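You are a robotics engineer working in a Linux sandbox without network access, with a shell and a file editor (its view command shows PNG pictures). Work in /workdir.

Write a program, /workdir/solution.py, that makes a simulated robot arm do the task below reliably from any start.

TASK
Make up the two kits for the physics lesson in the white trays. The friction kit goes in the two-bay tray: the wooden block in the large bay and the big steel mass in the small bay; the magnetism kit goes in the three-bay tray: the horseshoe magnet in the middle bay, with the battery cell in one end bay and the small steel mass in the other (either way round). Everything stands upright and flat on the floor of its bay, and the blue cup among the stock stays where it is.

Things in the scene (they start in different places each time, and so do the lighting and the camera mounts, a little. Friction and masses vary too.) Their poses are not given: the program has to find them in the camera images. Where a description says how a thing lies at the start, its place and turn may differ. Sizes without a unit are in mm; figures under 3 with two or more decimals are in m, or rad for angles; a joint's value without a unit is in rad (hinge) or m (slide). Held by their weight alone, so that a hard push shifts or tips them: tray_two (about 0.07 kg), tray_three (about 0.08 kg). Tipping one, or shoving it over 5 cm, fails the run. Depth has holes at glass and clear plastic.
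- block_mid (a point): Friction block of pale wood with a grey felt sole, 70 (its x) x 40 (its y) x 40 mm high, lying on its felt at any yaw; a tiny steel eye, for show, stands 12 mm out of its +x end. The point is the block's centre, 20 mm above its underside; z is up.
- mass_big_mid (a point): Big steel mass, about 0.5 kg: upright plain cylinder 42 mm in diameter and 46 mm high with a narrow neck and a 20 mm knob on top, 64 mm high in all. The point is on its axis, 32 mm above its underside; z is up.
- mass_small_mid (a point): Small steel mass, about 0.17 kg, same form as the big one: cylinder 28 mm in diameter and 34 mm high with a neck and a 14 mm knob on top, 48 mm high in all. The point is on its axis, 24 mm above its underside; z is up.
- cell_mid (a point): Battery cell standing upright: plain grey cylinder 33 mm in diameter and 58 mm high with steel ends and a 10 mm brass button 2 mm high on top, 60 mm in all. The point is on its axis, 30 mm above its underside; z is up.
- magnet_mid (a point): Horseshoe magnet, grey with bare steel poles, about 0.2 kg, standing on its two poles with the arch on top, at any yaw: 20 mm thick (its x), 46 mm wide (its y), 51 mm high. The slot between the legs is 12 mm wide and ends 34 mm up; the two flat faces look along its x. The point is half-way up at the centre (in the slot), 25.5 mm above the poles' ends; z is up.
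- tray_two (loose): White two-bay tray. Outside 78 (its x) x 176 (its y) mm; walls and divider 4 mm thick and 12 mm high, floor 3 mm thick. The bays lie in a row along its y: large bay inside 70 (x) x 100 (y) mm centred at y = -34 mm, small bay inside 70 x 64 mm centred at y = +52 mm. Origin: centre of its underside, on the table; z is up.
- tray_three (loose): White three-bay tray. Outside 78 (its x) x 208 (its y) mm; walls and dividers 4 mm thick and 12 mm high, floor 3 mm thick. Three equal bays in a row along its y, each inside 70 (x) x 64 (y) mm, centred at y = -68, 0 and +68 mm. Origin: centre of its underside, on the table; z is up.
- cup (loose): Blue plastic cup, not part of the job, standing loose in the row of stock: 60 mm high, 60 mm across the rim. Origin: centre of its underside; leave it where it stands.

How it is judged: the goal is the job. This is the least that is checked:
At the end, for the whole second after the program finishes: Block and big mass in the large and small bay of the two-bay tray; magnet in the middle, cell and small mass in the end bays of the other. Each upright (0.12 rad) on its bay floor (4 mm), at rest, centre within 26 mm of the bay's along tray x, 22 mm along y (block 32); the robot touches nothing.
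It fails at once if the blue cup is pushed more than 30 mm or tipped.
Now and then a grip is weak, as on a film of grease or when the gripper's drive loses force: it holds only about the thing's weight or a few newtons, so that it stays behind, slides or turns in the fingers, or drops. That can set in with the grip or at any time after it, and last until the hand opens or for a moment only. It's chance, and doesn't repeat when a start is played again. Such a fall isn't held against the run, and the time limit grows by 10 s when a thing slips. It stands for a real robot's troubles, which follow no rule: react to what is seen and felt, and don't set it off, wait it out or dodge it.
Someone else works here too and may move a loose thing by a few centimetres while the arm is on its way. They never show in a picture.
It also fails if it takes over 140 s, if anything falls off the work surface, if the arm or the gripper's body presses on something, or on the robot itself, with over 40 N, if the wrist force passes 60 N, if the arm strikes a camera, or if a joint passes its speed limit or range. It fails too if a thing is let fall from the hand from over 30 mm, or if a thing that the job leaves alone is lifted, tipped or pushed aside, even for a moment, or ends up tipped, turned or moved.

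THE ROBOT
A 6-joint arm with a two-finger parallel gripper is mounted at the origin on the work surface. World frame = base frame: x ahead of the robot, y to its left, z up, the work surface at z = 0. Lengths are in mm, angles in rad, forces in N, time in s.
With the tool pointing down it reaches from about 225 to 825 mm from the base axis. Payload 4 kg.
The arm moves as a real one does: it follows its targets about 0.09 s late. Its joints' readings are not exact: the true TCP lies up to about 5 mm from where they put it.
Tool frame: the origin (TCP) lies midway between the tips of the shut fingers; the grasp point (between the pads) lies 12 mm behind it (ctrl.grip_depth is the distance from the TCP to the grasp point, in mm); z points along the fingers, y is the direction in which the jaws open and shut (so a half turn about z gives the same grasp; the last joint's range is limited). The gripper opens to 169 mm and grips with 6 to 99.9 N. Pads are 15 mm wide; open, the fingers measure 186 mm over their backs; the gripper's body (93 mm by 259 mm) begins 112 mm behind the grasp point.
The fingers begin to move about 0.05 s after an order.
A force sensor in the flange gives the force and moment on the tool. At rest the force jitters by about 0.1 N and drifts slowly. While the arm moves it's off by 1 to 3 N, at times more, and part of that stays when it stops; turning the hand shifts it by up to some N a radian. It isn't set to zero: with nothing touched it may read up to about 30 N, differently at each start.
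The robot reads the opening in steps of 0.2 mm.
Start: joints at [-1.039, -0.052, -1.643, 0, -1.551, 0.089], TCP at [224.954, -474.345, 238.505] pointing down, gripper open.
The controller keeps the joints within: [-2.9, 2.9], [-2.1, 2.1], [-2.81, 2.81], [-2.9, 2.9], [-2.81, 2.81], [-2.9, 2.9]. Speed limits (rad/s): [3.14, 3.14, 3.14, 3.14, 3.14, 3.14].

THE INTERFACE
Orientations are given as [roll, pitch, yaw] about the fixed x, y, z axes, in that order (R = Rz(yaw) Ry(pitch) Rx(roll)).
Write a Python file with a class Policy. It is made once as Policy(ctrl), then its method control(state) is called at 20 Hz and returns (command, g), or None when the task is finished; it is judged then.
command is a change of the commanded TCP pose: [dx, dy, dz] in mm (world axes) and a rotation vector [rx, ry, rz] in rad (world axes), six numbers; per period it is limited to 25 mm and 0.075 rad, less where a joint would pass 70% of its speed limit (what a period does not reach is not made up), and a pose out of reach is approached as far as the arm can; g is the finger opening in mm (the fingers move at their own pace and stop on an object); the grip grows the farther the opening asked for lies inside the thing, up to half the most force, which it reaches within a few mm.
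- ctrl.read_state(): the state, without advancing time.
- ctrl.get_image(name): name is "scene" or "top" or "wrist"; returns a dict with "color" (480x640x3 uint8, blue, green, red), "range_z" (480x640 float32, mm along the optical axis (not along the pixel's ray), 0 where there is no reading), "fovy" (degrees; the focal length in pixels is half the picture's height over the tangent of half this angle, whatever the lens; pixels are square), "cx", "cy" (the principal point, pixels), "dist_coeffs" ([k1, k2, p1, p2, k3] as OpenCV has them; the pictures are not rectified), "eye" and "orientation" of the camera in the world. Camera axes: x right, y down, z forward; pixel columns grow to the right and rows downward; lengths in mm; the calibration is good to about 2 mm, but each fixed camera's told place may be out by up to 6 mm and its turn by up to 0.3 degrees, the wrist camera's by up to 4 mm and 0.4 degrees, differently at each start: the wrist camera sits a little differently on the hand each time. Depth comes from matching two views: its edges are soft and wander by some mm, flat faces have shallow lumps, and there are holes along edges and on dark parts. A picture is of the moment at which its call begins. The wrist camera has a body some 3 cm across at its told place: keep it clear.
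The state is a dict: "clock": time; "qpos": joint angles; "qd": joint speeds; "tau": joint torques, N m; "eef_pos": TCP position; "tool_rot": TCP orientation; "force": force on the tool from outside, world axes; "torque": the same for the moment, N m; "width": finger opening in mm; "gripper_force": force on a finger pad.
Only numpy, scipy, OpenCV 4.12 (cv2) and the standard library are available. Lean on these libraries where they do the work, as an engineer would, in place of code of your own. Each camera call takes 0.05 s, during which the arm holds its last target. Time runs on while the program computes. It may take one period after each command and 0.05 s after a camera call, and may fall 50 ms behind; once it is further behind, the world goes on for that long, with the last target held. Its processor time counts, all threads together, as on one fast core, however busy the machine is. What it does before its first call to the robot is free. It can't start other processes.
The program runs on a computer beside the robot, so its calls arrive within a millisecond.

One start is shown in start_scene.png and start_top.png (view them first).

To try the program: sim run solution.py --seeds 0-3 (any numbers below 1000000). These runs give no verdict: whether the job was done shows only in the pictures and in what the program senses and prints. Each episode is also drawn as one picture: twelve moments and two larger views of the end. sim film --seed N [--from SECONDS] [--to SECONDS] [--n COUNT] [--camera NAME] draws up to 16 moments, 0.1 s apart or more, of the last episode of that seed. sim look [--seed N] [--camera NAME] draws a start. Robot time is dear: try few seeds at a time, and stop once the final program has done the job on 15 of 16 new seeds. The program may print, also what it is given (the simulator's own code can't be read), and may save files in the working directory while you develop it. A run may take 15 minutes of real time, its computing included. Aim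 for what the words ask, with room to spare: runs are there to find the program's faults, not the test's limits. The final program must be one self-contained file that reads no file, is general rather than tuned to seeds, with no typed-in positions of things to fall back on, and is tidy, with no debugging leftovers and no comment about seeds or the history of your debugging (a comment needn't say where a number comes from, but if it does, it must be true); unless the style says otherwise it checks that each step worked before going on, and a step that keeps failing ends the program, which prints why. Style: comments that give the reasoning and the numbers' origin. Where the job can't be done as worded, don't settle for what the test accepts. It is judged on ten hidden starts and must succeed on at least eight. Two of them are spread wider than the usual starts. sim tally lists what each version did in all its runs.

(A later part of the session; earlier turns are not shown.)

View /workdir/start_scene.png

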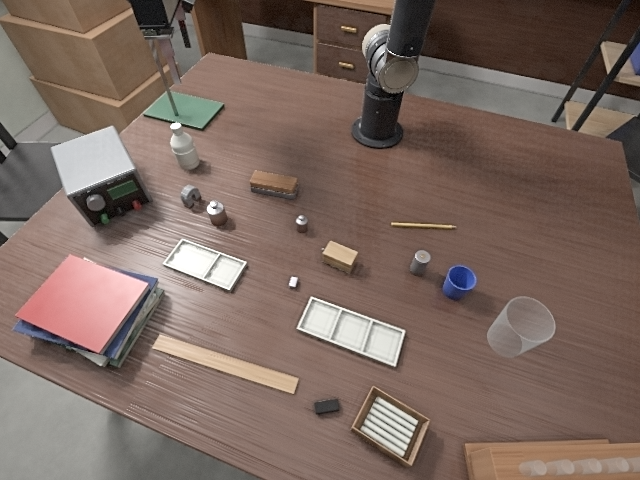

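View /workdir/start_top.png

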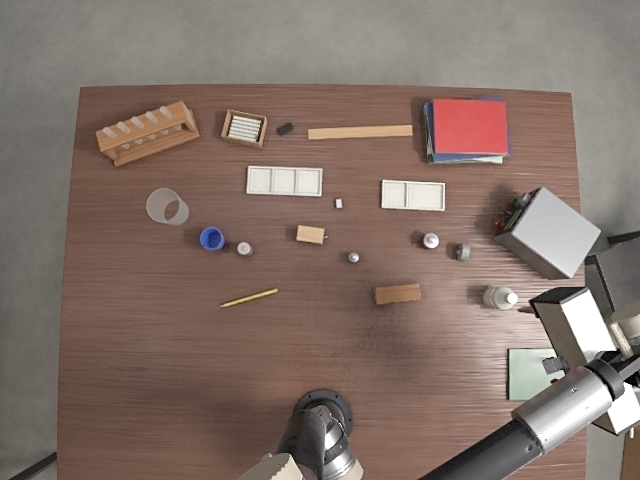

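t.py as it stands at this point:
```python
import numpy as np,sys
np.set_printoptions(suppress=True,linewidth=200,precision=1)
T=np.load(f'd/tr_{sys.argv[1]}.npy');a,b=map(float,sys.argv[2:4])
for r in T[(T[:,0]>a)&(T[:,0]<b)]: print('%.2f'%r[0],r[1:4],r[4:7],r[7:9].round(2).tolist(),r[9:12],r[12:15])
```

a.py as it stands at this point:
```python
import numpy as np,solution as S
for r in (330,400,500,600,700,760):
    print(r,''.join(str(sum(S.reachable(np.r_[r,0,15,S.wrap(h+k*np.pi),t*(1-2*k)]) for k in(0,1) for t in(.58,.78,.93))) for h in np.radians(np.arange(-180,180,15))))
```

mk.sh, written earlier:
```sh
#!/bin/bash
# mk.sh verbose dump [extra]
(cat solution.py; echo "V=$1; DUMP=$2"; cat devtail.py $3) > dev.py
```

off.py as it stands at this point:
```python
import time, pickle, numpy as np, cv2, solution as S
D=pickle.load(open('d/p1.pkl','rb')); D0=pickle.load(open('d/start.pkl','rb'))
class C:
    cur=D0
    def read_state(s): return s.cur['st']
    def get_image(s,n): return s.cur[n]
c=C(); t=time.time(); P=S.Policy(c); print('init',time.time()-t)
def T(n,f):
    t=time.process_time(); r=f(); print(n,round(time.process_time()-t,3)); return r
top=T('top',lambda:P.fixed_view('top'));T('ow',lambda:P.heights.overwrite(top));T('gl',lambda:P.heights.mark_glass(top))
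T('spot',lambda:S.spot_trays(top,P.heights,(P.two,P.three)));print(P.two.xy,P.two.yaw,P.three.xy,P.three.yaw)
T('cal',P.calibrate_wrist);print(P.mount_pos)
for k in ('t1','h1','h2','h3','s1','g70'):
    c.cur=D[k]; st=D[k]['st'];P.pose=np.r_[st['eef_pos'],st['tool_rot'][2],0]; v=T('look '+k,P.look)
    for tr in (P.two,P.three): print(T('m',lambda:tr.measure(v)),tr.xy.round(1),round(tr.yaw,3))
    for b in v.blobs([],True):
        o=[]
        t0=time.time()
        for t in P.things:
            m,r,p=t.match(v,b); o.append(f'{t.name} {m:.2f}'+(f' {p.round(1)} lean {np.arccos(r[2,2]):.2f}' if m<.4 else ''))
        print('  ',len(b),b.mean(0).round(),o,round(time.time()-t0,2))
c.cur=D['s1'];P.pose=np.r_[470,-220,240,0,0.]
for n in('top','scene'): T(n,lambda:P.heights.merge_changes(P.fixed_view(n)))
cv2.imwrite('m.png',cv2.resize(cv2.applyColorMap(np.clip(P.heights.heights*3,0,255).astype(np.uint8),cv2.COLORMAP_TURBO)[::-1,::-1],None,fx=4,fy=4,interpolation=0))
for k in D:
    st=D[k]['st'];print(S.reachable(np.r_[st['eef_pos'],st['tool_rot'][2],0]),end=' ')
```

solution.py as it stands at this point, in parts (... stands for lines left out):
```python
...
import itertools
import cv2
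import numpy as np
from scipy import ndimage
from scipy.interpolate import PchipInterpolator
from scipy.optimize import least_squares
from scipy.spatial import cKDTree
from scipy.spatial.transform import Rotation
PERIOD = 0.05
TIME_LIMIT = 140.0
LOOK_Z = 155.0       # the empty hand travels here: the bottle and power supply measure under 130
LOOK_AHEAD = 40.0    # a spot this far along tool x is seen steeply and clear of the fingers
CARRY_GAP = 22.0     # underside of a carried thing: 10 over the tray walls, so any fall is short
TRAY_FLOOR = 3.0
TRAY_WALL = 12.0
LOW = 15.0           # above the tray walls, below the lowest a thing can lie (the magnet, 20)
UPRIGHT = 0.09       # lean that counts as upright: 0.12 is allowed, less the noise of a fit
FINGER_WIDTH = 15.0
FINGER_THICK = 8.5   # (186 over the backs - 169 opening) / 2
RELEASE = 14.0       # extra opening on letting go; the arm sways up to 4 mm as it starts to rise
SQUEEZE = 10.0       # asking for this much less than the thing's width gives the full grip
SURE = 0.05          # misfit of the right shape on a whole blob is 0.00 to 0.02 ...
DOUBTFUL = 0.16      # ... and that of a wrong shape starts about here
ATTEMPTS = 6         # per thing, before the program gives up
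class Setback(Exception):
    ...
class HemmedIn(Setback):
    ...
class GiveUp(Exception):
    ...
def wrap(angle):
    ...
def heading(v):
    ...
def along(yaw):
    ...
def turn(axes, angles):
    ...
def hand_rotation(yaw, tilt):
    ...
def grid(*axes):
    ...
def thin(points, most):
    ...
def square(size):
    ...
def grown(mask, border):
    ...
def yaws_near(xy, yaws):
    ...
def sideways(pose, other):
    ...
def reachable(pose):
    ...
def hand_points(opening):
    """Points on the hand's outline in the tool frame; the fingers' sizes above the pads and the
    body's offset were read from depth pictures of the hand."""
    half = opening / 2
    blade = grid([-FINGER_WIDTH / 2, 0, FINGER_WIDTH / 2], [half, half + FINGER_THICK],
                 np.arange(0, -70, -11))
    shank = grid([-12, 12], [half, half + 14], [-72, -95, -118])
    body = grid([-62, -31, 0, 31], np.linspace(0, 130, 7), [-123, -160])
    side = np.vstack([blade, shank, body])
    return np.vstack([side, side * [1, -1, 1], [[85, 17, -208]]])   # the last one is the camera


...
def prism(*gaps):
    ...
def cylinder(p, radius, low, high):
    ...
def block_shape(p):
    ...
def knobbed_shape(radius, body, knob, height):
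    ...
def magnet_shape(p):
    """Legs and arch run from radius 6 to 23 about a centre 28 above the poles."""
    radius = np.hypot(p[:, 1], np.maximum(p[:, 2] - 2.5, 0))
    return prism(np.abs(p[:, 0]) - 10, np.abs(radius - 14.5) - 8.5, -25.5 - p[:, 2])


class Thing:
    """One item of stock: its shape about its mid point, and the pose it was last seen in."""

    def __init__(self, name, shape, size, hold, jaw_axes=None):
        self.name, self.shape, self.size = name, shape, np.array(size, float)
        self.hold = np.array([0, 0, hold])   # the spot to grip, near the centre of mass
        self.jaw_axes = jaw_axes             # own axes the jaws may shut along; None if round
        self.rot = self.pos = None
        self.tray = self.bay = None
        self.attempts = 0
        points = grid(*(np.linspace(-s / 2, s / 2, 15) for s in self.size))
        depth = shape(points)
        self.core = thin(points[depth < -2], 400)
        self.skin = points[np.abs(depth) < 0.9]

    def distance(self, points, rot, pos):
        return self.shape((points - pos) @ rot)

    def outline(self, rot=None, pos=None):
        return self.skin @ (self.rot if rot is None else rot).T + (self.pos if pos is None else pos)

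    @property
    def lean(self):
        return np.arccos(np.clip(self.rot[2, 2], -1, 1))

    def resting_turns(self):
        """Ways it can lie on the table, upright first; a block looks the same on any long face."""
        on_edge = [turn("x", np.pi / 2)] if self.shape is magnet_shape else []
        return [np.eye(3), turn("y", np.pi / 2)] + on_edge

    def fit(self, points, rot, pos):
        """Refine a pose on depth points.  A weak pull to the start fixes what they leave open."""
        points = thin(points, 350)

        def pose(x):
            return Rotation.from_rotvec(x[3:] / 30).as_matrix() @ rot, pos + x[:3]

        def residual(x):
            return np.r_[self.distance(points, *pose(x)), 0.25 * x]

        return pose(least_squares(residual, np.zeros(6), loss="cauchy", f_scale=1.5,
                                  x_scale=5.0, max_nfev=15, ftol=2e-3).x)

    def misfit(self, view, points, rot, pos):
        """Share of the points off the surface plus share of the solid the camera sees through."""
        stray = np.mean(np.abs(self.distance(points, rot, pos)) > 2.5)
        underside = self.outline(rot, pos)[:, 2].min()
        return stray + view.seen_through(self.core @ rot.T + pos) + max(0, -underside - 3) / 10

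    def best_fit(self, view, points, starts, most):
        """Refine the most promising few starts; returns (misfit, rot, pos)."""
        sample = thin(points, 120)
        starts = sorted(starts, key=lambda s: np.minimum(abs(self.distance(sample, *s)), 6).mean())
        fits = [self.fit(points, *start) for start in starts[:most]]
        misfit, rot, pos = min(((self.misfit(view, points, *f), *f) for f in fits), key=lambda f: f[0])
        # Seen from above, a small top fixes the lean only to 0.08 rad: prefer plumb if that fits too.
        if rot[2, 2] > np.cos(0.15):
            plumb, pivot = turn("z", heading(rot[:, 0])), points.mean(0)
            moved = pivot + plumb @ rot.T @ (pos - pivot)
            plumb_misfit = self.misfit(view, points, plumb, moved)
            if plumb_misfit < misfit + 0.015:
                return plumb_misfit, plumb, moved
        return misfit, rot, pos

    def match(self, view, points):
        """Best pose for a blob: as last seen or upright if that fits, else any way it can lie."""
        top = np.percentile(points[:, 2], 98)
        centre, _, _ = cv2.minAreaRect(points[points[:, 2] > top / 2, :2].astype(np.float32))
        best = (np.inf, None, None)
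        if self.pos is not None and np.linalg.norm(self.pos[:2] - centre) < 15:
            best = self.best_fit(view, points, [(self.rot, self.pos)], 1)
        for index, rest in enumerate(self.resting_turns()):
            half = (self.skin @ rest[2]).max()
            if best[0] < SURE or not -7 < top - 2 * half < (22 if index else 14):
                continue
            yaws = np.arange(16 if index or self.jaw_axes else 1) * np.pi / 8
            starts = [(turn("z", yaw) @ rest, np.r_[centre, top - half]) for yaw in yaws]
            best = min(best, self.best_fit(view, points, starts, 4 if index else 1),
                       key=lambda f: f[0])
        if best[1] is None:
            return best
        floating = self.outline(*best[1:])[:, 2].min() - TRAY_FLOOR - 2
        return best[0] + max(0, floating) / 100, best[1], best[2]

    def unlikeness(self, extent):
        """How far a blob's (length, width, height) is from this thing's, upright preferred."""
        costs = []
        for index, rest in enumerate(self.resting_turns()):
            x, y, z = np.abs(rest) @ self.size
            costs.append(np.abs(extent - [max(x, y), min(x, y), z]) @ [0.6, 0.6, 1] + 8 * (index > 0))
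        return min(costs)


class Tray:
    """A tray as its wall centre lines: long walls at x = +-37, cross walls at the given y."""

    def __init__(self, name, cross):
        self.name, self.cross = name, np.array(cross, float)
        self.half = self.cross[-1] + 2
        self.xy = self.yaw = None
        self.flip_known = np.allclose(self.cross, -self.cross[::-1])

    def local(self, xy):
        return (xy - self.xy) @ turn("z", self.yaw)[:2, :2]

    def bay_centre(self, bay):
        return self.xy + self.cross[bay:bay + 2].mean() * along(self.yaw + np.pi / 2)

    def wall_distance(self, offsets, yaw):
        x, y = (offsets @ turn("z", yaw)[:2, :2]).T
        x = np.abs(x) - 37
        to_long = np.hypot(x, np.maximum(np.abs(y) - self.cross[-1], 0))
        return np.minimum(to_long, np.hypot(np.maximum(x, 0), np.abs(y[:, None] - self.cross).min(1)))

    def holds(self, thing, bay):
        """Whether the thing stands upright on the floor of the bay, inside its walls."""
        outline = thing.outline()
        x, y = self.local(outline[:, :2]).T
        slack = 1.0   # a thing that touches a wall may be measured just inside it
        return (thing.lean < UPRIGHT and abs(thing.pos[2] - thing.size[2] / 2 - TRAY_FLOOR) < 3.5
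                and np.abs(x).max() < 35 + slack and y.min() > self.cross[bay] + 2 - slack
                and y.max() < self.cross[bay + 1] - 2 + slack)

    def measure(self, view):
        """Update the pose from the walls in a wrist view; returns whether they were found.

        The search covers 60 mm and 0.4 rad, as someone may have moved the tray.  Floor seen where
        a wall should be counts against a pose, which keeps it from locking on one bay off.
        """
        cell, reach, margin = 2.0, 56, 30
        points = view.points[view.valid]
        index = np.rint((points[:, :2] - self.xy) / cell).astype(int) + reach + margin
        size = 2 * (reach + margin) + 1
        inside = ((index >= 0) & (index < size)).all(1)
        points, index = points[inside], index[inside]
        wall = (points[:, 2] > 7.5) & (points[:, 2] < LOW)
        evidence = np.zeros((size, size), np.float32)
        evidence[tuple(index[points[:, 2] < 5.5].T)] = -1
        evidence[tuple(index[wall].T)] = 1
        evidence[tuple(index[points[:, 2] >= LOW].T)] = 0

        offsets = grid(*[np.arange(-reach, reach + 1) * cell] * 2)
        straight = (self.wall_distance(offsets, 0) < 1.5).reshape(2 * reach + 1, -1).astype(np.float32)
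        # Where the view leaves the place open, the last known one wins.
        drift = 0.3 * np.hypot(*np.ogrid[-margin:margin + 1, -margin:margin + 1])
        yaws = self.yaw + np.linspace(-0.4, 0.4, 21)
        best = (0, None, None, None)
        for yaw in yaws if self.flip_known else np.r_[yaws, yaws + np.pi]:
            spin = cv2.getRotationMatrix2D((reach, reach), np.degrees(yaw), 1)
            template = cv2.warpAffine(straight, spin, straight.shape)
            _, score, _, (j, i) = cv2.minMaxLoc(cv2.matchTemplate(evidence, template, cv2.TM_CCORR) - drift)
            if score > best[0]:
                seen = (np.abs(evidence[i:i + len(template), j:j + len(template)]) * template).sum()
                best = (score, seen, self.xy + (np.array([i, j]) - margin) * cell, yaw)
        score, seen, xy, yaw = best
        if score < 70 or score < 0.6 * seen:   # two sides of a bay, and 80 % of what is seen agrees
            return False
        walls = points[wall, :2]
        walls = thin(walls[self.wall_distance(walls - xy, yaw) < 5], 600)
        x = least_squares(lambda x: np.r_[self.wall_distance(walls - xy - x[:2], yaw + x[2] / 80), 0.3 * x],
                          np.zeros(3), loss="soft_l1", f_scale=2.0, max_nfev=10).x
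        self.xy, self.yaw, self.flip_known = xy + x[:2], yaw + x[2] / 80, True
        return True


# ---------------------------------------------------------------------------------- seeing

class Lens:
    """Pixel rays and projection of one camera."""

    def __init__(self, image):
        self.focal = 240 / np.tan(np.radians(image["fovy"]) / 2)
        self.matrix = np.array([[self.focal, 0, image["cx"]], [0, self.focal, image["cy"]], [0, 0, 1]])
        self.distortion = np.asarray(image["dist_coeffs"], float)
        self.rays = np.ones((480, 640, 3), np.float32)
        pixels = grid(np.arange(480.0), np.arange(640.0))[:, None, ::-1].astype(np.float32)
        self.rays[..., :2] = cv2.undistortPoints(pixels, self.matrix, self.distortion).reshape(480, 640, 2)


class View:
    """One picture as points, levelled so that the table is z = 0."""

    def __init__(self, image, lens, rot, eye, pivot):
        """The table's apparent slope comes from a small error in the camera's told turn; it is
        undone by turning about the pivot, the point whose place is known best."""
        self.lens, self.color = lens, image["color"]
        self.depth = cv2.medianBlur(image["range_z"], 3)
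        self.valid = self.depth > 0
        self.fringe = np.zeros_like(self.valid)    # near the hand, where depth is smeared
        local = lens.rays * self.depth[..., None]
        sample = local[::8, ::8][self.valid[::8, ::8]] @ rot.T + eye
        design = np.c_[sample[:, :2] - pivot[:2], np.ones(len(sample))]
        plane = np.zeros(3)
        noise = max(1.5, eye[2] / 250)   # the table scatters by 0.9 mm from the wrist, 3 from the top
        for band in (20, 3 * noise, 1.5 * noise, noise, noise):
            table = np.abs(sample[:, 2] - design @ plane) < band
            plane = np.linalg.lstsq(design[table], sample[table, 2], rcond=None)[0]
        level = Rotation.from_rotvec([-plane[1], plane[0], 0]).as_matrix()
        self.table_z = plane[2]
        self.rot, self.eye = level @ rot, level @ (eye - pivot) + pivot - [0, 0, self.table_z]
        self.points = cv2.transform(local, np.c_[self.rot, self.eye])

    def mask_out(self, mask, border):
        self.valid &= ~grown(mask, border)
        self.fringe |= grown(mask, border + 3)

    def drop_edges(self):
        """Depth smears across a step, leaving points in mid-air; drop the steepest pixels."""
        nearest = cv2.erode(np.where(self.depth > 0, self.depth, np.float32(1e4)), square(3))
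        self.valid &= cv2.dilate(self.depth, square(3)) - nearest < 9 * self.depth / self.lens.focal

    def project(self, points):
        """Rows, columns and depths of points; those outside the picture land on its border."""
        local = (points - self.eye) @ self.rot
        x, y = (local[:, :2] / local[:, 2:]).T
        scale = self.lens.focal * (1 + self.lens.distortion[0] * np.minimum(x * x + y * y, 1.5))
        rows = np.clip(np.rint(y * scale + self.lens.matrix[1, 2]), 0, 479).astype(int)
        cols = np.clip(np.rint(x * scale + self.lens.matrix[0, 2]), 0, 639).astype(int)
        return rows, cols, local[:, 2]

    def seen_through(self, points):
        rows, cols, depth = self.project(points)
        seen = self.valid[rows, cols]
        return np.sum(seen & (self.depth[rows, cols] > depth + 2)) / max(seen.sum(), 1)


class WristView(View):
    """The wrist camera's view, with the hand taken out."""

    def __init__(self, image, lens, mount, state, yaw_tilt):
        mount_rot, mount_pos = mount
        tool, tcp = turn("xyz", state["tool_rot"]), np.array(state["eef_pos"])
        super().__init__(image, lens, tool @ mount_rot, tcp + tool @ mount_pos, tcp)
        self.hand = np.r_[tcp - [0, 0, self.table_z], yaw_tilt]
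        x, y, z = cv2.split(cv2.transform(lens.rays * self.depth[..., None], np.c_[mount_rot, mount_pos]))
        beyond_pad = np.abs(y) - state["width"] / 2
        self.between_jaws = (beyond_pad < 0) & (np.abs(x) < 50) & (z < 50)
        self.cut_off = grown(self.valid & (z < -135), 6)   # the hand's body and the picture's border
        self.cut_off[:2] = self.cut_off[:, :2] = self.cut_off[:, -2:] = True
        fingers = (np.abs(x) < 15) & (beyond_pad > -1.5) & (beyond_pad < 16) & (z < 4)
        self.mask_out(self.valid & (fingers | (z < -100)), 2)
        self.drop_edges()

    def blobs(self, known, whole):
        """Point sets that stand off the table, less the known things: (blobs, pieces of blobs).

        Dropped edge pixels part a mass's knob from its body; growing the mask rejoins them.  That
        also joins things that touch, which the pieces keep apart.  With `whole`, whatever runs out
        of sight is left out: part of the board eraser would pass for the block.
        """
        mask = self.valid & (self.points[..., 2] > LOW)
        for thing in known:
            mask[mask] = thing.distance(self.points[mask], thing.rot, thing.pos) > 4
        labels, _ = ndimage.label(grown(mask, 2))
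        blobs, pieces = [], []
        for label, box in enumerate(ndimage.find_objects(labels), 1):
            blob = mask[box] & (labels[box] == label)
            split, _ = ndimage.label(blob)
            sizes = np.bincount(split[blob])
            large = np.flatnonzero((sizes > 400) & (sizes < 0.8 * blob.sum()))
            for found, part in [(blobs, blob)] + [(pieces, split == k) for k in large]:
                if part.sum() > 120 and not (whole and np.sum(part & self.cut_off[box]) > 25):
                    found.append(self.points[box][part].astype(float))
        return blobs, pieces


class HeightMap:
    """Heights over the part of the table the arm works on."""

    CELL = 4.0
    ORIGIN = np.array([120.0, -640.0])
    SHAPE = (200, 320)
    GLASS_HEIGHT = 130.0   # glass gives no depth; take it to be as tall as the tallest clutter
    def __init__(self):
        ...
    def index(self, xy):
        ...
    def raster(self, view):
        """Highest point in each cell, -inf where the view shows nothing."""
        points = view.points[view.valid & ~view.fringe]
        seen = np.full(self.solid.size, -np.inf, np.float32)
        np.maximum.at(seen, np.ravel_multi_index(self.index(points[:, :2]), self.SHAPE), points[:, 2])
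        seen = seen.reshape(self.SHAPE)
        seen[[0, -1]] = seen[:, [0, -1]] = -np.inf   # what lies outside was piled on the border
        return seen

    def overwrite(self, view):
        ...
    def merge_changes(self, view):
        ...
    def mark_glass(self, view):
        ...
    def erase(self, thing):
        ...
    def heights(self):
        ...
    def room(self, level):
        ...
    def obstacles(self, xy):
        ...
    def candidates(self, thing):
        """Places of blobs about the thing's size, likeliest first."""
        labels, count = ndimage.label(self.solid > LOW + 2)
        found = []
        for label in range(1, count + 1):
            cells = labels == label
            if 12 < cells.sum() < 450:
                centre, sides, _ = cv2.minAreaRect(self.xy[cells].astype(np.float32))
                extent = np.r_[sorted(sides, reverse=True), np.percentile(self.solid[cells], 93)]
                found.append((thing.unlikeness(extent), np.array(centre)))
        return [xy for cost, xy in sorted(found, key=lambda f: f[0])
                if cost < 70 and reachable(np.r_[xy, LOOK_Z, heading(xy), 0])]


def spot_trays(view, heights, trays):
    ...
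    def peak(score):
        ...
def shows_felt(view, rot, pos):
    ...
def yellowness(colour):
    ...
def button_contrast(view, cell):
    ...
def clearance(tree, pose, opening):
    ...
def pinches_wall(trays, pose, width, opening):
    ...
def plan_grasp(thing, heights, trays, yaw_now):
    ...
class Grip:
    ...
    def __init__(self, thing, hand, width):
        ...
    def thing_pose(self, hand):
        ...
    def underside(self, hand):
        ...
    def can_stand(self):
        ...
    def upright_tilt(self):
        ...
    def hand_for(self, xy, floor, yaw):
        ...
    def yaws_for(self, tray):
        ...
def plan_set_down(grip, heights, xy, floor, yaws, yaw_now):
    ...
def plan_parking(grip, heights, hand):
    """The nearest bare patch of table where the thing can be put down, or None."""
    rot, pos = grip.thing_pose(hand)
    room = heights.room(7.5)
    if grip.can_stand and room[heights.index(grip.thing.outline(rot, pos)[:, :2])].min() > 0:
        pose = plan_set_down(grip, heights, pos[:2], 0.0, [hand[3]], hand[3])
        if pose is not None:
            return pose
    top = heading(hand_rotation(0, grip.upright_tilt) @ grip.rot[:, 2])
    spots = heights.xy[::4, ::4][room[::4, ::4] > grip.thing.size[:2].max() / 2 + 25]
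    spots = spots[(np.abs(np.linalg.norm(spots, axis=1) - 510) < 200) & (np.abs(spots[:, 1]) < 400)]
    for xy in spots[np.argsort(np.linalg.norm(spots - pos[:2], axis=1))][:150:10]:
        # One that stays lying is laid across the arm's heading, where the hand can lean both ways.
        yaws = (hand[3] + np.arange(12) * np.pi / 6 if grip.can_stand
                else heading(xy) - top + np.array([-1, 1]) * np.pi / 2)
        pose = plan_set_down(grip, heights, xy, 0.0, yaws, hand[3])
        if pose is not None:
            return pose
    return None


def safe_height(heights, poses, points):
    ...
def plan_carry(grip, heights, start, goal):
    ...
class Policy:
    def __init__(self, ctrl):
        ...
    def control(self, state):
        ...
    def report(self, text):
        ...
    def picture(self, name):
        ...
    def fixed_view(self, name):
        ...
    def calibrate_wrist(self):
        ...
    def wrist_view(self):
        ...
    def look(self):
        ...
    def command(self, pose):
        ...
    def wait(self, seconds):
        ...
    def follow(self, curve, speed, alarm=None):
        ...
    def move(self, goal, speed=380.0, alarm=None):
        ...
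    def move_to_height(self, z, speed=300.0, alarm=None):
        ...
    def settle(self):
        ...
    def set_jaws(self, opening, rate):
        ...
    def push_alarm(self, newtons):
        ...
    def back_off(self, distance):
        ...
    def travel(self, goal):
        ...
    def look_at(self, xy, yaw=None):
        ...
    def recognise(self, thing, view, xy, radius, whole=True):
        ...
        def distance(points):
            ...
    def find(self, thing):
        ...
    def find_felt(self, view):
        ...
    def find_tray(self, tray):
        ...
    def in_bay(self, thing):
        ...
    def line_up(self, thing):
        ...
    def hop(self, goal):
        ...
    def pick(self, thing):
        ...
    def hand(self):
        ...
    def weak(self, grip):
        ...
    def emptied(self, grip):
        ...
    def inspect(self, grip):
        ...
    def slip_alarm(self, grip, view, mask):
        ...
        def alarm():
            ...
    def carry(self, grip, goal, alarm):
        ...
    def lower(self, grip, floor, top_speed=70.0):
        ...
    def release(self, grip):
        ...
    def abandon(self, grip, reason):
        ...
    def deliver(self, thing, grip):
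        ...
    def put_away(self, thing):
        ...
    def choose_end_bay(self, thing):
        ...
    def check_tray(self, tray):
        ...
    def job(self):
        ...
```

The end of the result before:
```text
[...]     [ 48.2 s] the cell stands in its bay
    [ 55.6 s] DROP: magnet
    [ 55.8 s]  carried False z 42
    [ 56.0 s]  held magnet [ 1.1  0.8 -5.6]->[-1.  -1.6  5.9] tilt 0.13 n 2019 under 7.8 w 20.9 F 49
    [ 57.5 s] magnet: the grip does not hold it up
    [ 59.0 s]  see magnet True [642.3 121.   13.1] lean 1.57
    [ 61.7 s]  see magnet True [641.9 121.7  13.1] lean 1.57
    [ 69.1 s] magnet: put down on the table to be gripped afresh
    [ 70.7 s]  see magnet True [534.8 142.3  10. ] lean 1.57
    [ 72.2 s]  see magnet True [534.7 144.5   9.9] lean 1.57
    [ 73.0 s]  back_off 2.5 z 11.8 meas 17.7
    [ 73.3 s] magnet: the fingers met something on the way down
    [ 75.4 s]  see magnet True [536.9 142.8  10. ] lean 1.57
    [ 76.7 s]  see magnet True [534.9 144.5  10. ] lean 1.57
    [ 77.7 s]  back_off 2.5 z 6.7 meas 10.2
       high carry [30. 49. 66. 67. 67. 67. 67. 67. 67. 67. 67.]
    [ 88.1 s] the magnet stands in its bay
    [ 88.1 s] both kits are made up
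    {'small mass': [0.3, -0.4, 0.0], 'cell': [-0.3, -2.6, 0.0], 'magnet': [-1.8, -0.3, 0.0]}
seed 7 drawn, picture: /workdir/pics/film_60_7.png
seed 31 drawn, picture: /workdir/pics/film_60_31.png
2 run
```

```bash
cd /workdir; python3 t.py 11.80 72.2 73.4; python3 t.py 11.80 77.2 78.0;  sim film --seed 31 --from 72.2 --to 78 --n 6 --camera scene;  sim film --seed 31 --from 72.2 --to 73.2 --n 4 --camera wrist
```

```text
72.30 [534.5 140.1  30.8] [535.  141.7  33.3] [-1.38, 0.58] [-10.7  -7.6   1.4] [56.  0. 56.]
72.35 [534.5 140.2  30.7] [534.9 142.6  33.3] [-1.38, 0.58] [-10.9  -8.2   1.7] [56.  0. 56.]
72.40 [534.5 140.4  30.6] [534.9 143.4  33.3] [-1.38, 0.58] [-11.   -8.8   2. ] [56.  0. 56.]
72.45 [534.4 141.2  30.4] [534.9 143.6  33.3] [-1.38, 0.58] [-11.   -8.    1.8] [56.  0. 56.]
72.50 [534.2 142.   30.3] [534.9 143.6  32.8] [-1.38, 0.58] [-11.   -8.2   1.6] [56.  0. 56.]
72.55 [534.2 142.7  30.2] [534.9 143.6  31.4] [-1.38, 0.58] [-11.1  -8.5   2. ] [56.  0. 56.]
72.60 [534.2 143.4  29.4] [534.9 143.6  29.5] [-1.38, 0.58] [-11.3  -8.5   2.4] [56.  0. 56.]
72.65 [534.1 143.9  28.1] [534.9 143.6  27.5] [-1.38, 0.58] [-11.1  -7.4   2.3] [56.  0. 56.]
72.70 [534.1 143.5  26.1] [534.9 143.6  25.6] [-1.38, 0.58] [-10.6  -8.3   2.2] [56.  0. 56.]
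72.75 [534.  143.4  24.1] [534.9 143.6  23.6] [-1.38, 0.58] [-11.1  -8.5   2.2] [56.  0. 56.]
72.80 [534.  143.3  22.1] [534.9 143.6  21.6] [-1.38, 0.58] [-10.9  -8.9   1.7] [56.   0.1 56. ]
72.85 [534.  143.6  20.3] [534.9 143.6  19.7] [-1.38, 0.58] [-11.3  -8.    4.5] [56.   1.1 56. ]
72.90 [534.3 144.2  18.9] [534.9 143.6  17.7] [-1.38, 0.58] [-11.1  -7.6   6.6] [56.   1.8 56. ]
72.95 [534.6 144.9  17.5] [534.9 143.6  15.8] [-1.38, 0.58] [-10.3  -7.    8.2] [56.   2.4 56. ]
73.00 [535.  145.8  16.1] [534.9 143.6  13.8] [-1.38, 0.58] [-11.1  -6.6   7.6] [56.   2.2 56. ]
73.05 [535.3 146.6  14.7] [534.9 143.6  11.8] [-1.38, 0.58] [-10.4  -6.2   9.7] [56.   3.1 56. ]
73.10 [535.4 146.8  13.6] [534.9 143.6  20.2] [-1.38, 0.58] [-9.6 -5.4  6.4] [56.  3. 56.]
73.15 [534.9 145.2  13.8] [534.9 143.6  20.2] [-1.38, 0.58] [-9.8 -5.   3.8] [56.   0.9 56. ]
73.20 [534.2 143.1  14.4] [534.9 143.6  20.2] [-1.38, 0.58] [-10.8  -8.7   1.8] [56.   0.1 56. ]
73.25 [534.1 142.   14.8] [534.9 143.6  20.2] [-1.38, 0.58] [-10.8  -7.8   1.7] [56.   0.1 56. ]
73.30 [533.9 141.4  14.9] [534.9 143.6  20.2] [-1.38, 0.58] [-11.1  -7.9   1.2] [56.   0.1 56. ]
73.35 [533.6 141.6  15.2] [534.9 143.6  21.6] [-1.38, 0.58] [-10.6  -8.1   0.4] [56.  0. 56.]
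77.21 [534.6 145.1  25.6] [534.8 145.1  23.4] [-1.3, 0.58] [-10.7  -7.6   1.7] [56.  0. 56.]
77.26 [534.4 145.   23.4] [534.8 145.1  21.5] [-1.3, 0.58] [-11.1  -7.8   1.8] [56.  0. 56.]
77.31 [534.3 145.   21.2] [534.8 145.1  19.5] [-1.3, 0.58] [-10.5  -8.2   1.2] [56.  0. 56.]
77.36 [534.2 145.   19. ] [534.8 145.1  17.5] [-1.3, 0.58] [-10.3  -8.1   1.2] [56.  0. 56.]
77.41 [534.1 144.9  16.8] [534.8 145.1  15.6] [-1.3, 0.58] [-10.8  -8.    1.3] [56.  0. 56.]
77.46 [534.1 144.8  14.6] [534.8 145.1  13.6] [-1.3, 0.58] [-10.7  -8.3   1.5] [56.  0. 56.]
77.51 [534.  144.6  12.5] [534.8 145.1  11.6] [-1.3, 0.58] [-11.2  -8.1   1.8] [56.  0. 56.]
77.56 [534.  144.5  10.5] [534.8 145.1   9.7] [-1.3, 0.58] [-10.9  -8.4   2.6] [56.   0.6 56. ]
77.61 [534.2 144.9   8.9] [534.8 145.1   7.9] [-1.3, 0.58] [-10.9  -7.1   5.9] [56.   1.6 56. ]
77.66 [534.4 145.4   7.5] [534.8 145.1   6.9] [-1.3, 0.58] [-10.6  -7.2   7.7] [56.   3.6 56. ]
77.71 [535.1 146.4   7.3] [534.8 145.1   6.7] [-1.3, 0.58] [-10.4  -7.6  11.3] [56.   4.4 56. ]
77.76 [535.5 147.1   7.3] [534.8 145.1  12.7] [-1.3, 0.58] [-10.2  -7.2  10. ] [56.  4. 56.]
77.81 [534.9 146.    7.5] [534.8 145.1  12.7] [-1.3, 0.58] [-10.9  -4.1   5.7] [56.   1.8 56. ]
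77.86 [534.7 144.4   7.8] [534.8 145.1  12.7] [-1.3, 0.58] [-11.2  -6.8   1.2] [56.   0.2 56. ]
77.91 [534.6 143.4   7.9] [534.8 145.1  12.7] [-1.3, 0.58] [-11.3  -7.4   0.9] [56.   0.2 56. ]
77.96 [534.4 142.9   7.8] [534.8 145.1  12.7] [-1.3, 0.58] [-10.9  -8.2   0.9] [56.   0.1 56. ]
picture: /workdir/pics/part_4_31.png
picture: /workdir/pics/part_5_31.png
```

View /workdir/pics/part_5_31.png

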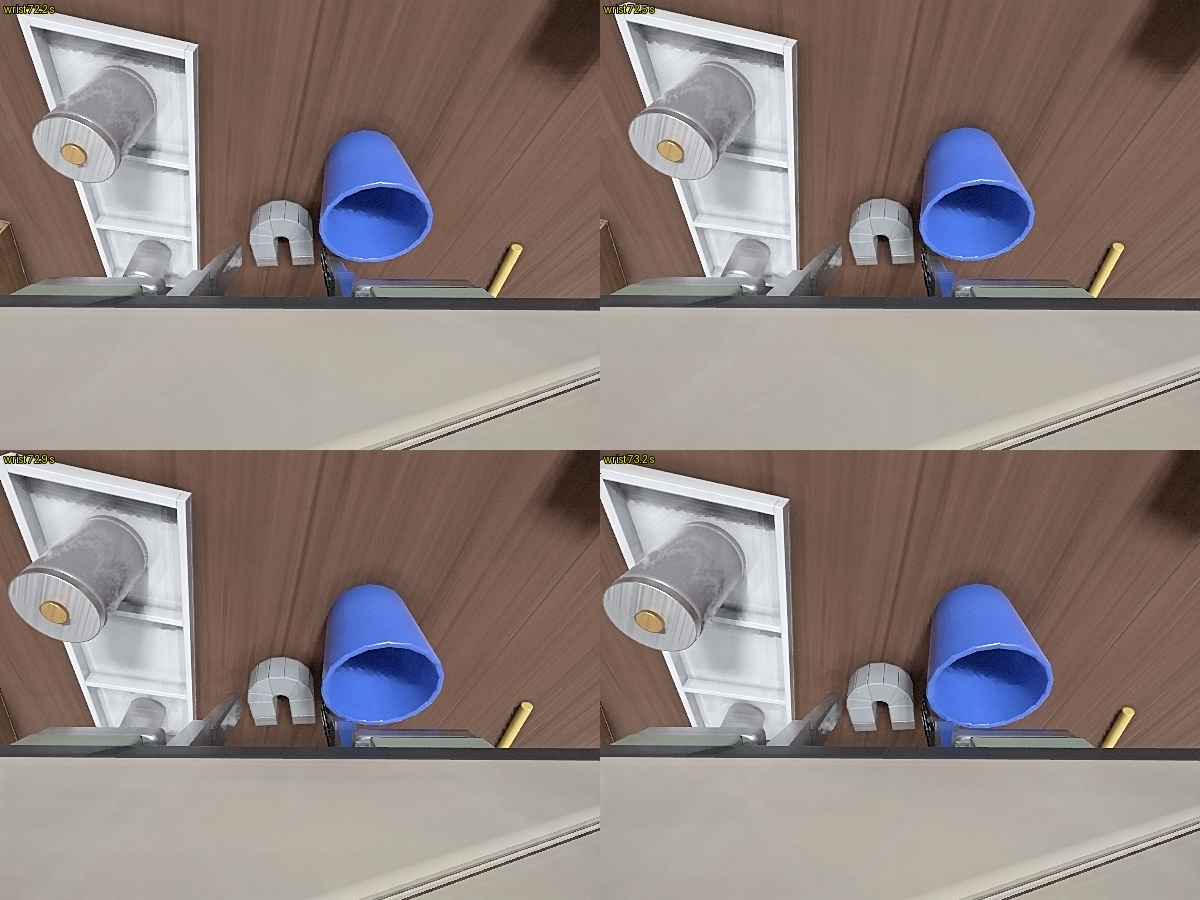

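```bash
cd /workdir; python3 - <<'E'
s=open('solution.py').read()
def rep(a,b):
    global s
    assert s.count(a)==1,(s.count(a),a); s=s.replace(a,b)
rep("shank = grid([-12, 12], [half, half + 14], [-72, -95, -118])","shank = grid([-12, 12], [half, half + 14], np.arange(-72, -120, -9))")
rep('''        points = view.points[view.valid & ~view.fringe]
        seen = np.full(self.solid.size, -np.inf, np.float32)
        np.maximum.at(seen, np.ravel_multi_index(self.index(points[:, :2]), self.SHAPE), points[:, 2])
        seen = seen.reshape(self.SHAPE)
''','''        usable = view.valid & ~view.fringe
        points = view.points[usable]
        seen = np.full(self.solid.size, -np.inf, np.float32)
        np.maximum.at(seen, np.ravel_multi_index(self.index(points[:, :2]), self.SHAPE), points[:, 2])
        seen = seen.reshape(self.SHAPE)
        # The cup's thin, overhanging rim hardly shows in depth: make all that is deep blue a solid
        # of the cup's height, one cell wider.
        blue, green, red = view.color[usable].T.astype(np.float32)
        cup = np.zeros(self.SHAPE, bool)
        cup[self.index(points[(blue > 1.5 * np.maximum(red, green) + 10) & (points[:, 2] > LOW), :2])] = True
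        cup = grown(cup, 1)
        seen[cup] = np.maximum(seen[cup], self.CUP_HEIGHT)
''')
rep("    GLASS_HEIGHT = 130.0 ","    CUP_HEIGHT = 60.0\n    GLASS_HEIGHT = 130.0 ")
rep("    spots = heights.xy[::4, ::4][room[::4, ::4] > grip.thing.size[:2].max() / 2 + 25]\n",
"""    # The next grip needs room too, and more of it beside tall things if the hand has to lean.
    half = grip.thing.size.max() / 2
    roomy = (room > half + 18) & (heights.room(LOW + 1) > half + (25 if grip.can_stand else 55))
    spots = heights.xy[::4, ::4][roomy[::4, ::4]]
""")
rep('''        slack = 1.0   # a thing that touches a wall may be measured just inside it
        return (thing.lean < UPRIGHT and abs(thing.pos[2] - thing.size[2] / 2 - TRAY_FLOOR) < 3.5
''','''        slack = 1.0   # a thing that touches a wall may be measured just inside it
        off_centre = np.abs(self.local(thing.pos[:2]) - self.local(self.bay_centre(bay)))
        return (thing.lean < UPRIGHT and abs(thing.pos[2] - thing.size[2] / 2 - TRAY_FLOOR) < 3.5
                and (off_centre < [19, 15]).all()   # 7 mm inside what is allowed
''')
open('solution.py','w').write(s)
E
cat > a.py <<'E'
import glob,pickle,numpy as np,cv2,solution as S
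D=pickle.load(open('d/p1.pkl','rb')); D0=pickle.load(open('d/start.pkl','rb'))
class C:
    cur=D0
    def read_state(s): return s.cur['st']
    def get_image(s,n): return s.cur[n]
c=C();P=S.Policy(c);P.heights.overwrite(P.fixed_view('top'));P.calibrate_wrist()
col=lambda H:cv2.applyColorMap(np.clip(H.heights*3,0,255).astype(np.uint8),cv2.COLORMAP_TURBO)[::-1,::-1][50:170,40:290]
ims=[col(P.heights)]
for k in('s1','h1'):
    c.cur=D[k];st=D[k]['st'];P.pose=np.r_[st['eef_pos'],st['tool_rot'][2],0];P.look();ims.append(col(P.heights))
c.cur=D['g169'];P.pose=np.r_[600,80,240,0,0.]
for n in('top','scene'):P.heights.merge_changes(P.fixed_view(n))
ims.append(col(P.heights))
for f in sorted(glob.glob('d/s_*.pkl'))[:20]:
    c.cur=pickle.load(open(f,'rb'));P=S.Policy(c);P.heights.overwrite(P.fixed_view('top'));ims.append(col(P.heights))
cv2.imwrite('m.png',cv2.resize(np.vstack([np.hstack(ims[i:i+4]) for i in range(0,24,4)]),None,fx=1.6,fy=1.6,interpolation=0))
E
python3 a.py
```

View /workdir/m.png

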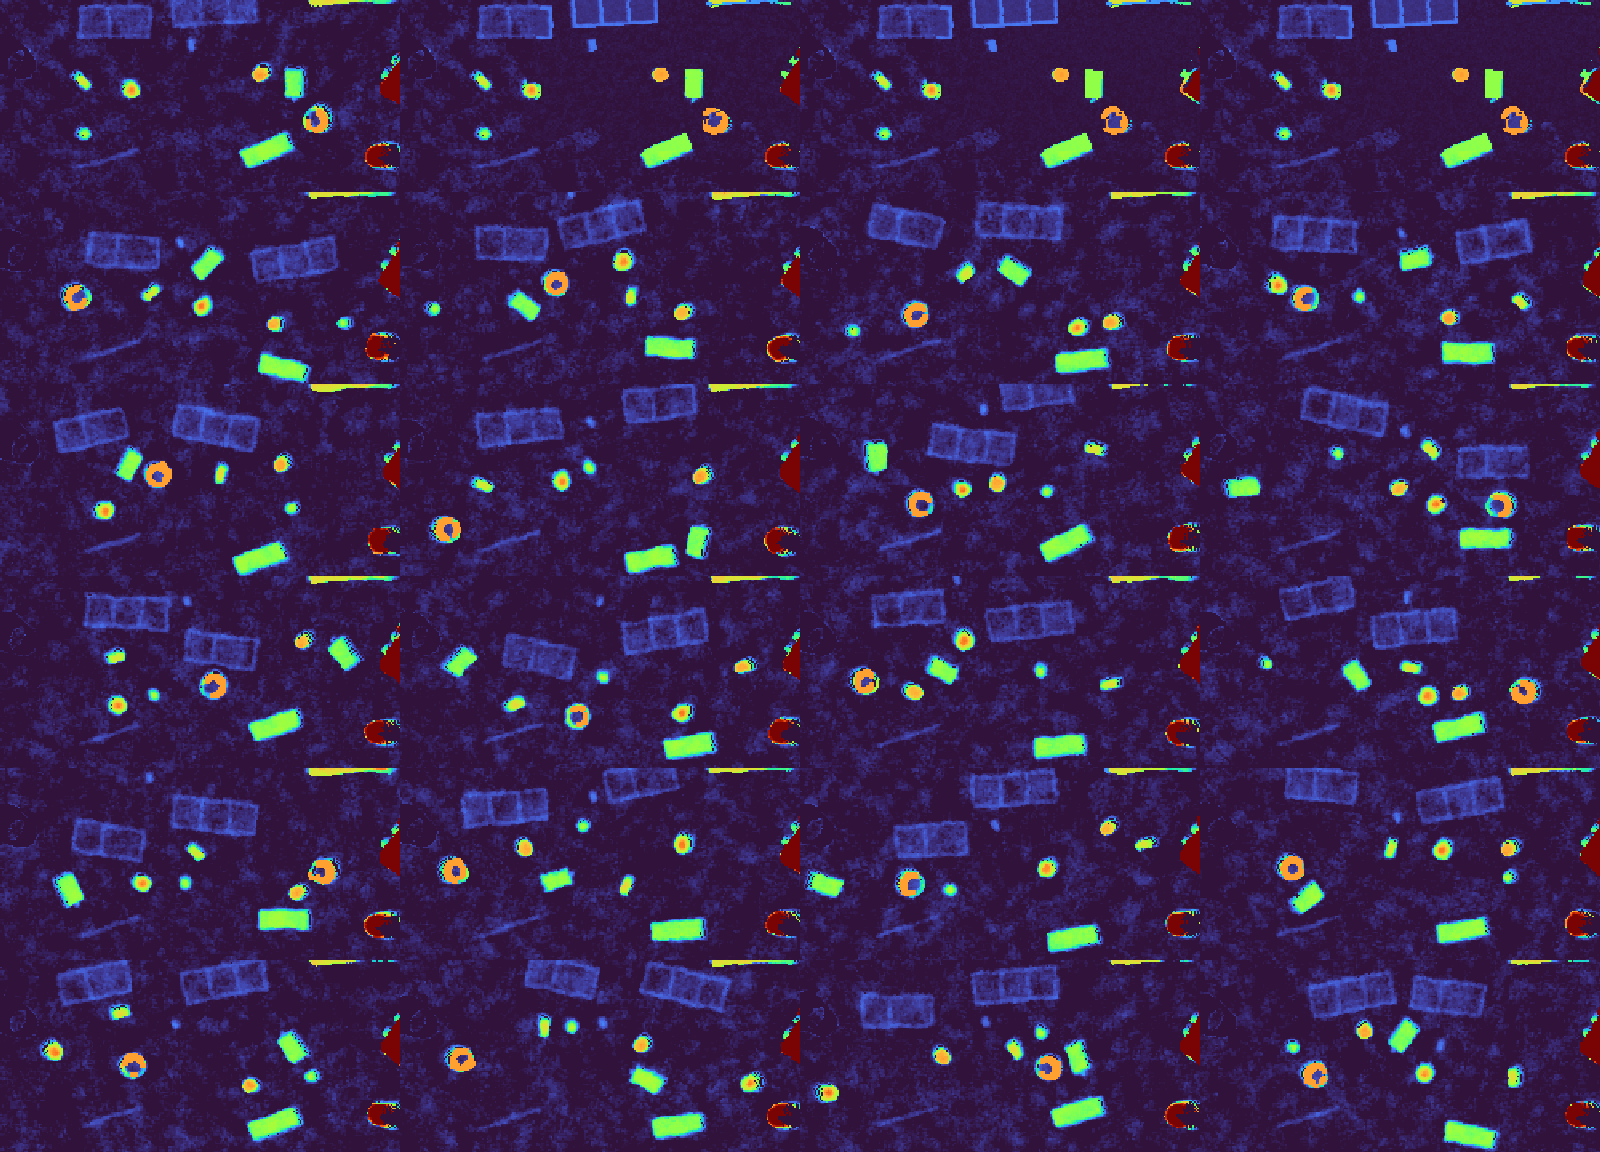

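```bash
cd /workdir; python3 - <<'E'
s=open('solution.py').read()
a="        labels, count = ndimage.label(self.solid > LOW + 2)\n"
assert a in s
s=s.replace(a,"        # Cells set to exactly the cup's height are the cup, which would merge with close neighbours.\n        labels, count = ndimage.label((self.solid > LOW + 2) & (self.solid != self.CUP_HEIGHT))\n")
open('solution.py','w').write(s)
E
./mk.sh 0 0; sim run dev.py --seeds 105,114,115,117
```

```text
seed 105: ran (70.75 s, 0.3 s of it while the program computed)
  peaks (forces smoothed over 0.04 s; joint_speed as a share of its limit): {'wrist_N': 6.97, 'joint_speed': 0.29}; upsets: ['block was moved 29 mm at 1.9 s']
  printed:
    tag 4.70
    cal [-0.8 -4.6  0.1]
    [ 16.5 s] the big mass stands in its bay
    [ 31.3 s] the block stands in its bay
    [ 43.8 s] the small mass stands in its bay
    [ 55.5 s] the cell stands in its bay
    [ 67.0 s] the magnet stands in its bay
    [ 69.4 s] both kits are made up
    {'big mass': [-1.5, -2.1, 0.0], 'block': [-1.4, -1.5, 0.0], 'small mass': [-1.0, -1.2, 0.0], 'cell': [0.4, -0.7, 0.0], 'magnet': [-0.6, -0.3, 0.0]}
seed 114: ran (75.57 s, 0.12 s of it while the program computed)
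  peaks (forces smoothed over 0.04 s; joint_speed as a share of its limit): {'wrist_N': 6.68, 'joint_speed': 0.4}
  printed:
    tag 1.87
    cal [ 1.  -1.2 -0. ]
    [ 16.1 s] the big mass stands in its bay
    [ 27.7 s] the block stands in its bay
    [ 40.3 s] the small mass stands in its bay
    [ 46.4 s]  carried False z 42
    [ 46.6 s]  held cell [  0.1  -0.5 -10. ]->[ 2.1 -0.6 -2.9] tilt 0.00 n 2654 under 15.7 w 32.2 F 50
    [ 49.1 s] cell: it slipped; put down to be gripped afresh
    [ 61.4 s] the cell stands in its bay
    [ 71.9 s] the magnet stands in its bay
    [ 74.2 s] both kits are made up
    {'big mass': [-0.9, -0.4, 0.0], 'block': [-0.0, -1.5, 0.0], 'small mass': [-1.4, -1.4, 0.0], 'cell': [1.0, -0.7, 0.0], 'magnet': [0.2, -1.3, 0.0]}
seed 115: ran (81.82 s, 0.12 s of it while the program computed)
  peaks (forces smoothed over 0.04 s; joint_speed as a share of its limit): {'wrist_N': 8.11, 'joint_speed': 0.36}
  printed:
    tag 2.09
    cal [-2.6 -0.9 -3.7]
    [ 15.7 s] the big mass stands in its bay
    [ 22.1 s] block: the grip does not hold it up
    [ 28.4 s]  carried False z 36
    [ 28.6 s]  held block [ 1.2 -0.8 -5.7]->[ 1.6 -0.8 -2. ] tilt 0.00 n 6249 under 19.5 w 39.7 F 50
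    [ 31.3 s] block: it slipped; put down to be gripped afresh
    [ 42.2 s] the block stands in its bay
    [ 54.6 s] the small mass stands in its bay
    [ 66.8 s] the cell stands in its bay
    [ 78.3 s] the magnet stands in its bay
    [ 80.5 s] both kits are made up
    {'big mass': [-0.6, -0.2, 0.0], 'block': [-2.6, -0.2, 0.0], 'small mass': [-0.6, -0.8, 0.0], 'cell': [-0.3, -1.1, 0.0], 'magnet': [-0.9, -0.5, 0.0]}
seed 117: ran (71.23 s, 0.13 s of it while the program computed)
  peaks (forces smoothed over 0.04 s; joint_speed as a share of its limit): {'wrist_N': 8.13, 'joint_speed': 0.28}; upsets: ['block was moved 29 mm at 4.1 s']
  printed:
    tag 6.86
    cal [-2.2 -1.5 -3.4]
    [ 18.2 s] the big mass stands in its bay
    [ 30.3 s] the block stands in its bay
    [ 43.0 s] the small mass stands in its bay
    [ 54.1 s] the cell stands in its bay
    [ 67.2 s] the magnet stands in its bay
    [ 69.9 s] both kits are made up
    {'big mass': [-1.0, -0.7, 0.0], 'block': [-1.0, -2.4, 0.0], 'small mass': [-1.0, -3.5, 0.0], 'cell': [0.1, -0.4, 0.0], 'magnet': [-0.2, -4.3, 0.0]}
seed 105 drawn, picture: /workdir/pics/film_64_105.png
seed 114 drawn, picture: /workdir/pics/film_64_114.png
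seed 115 drawn, picture: /workdir/pics/film_64_115.png
seed 117 drawn, picture: /workdir/pics/film_64_117.png
4 run
```

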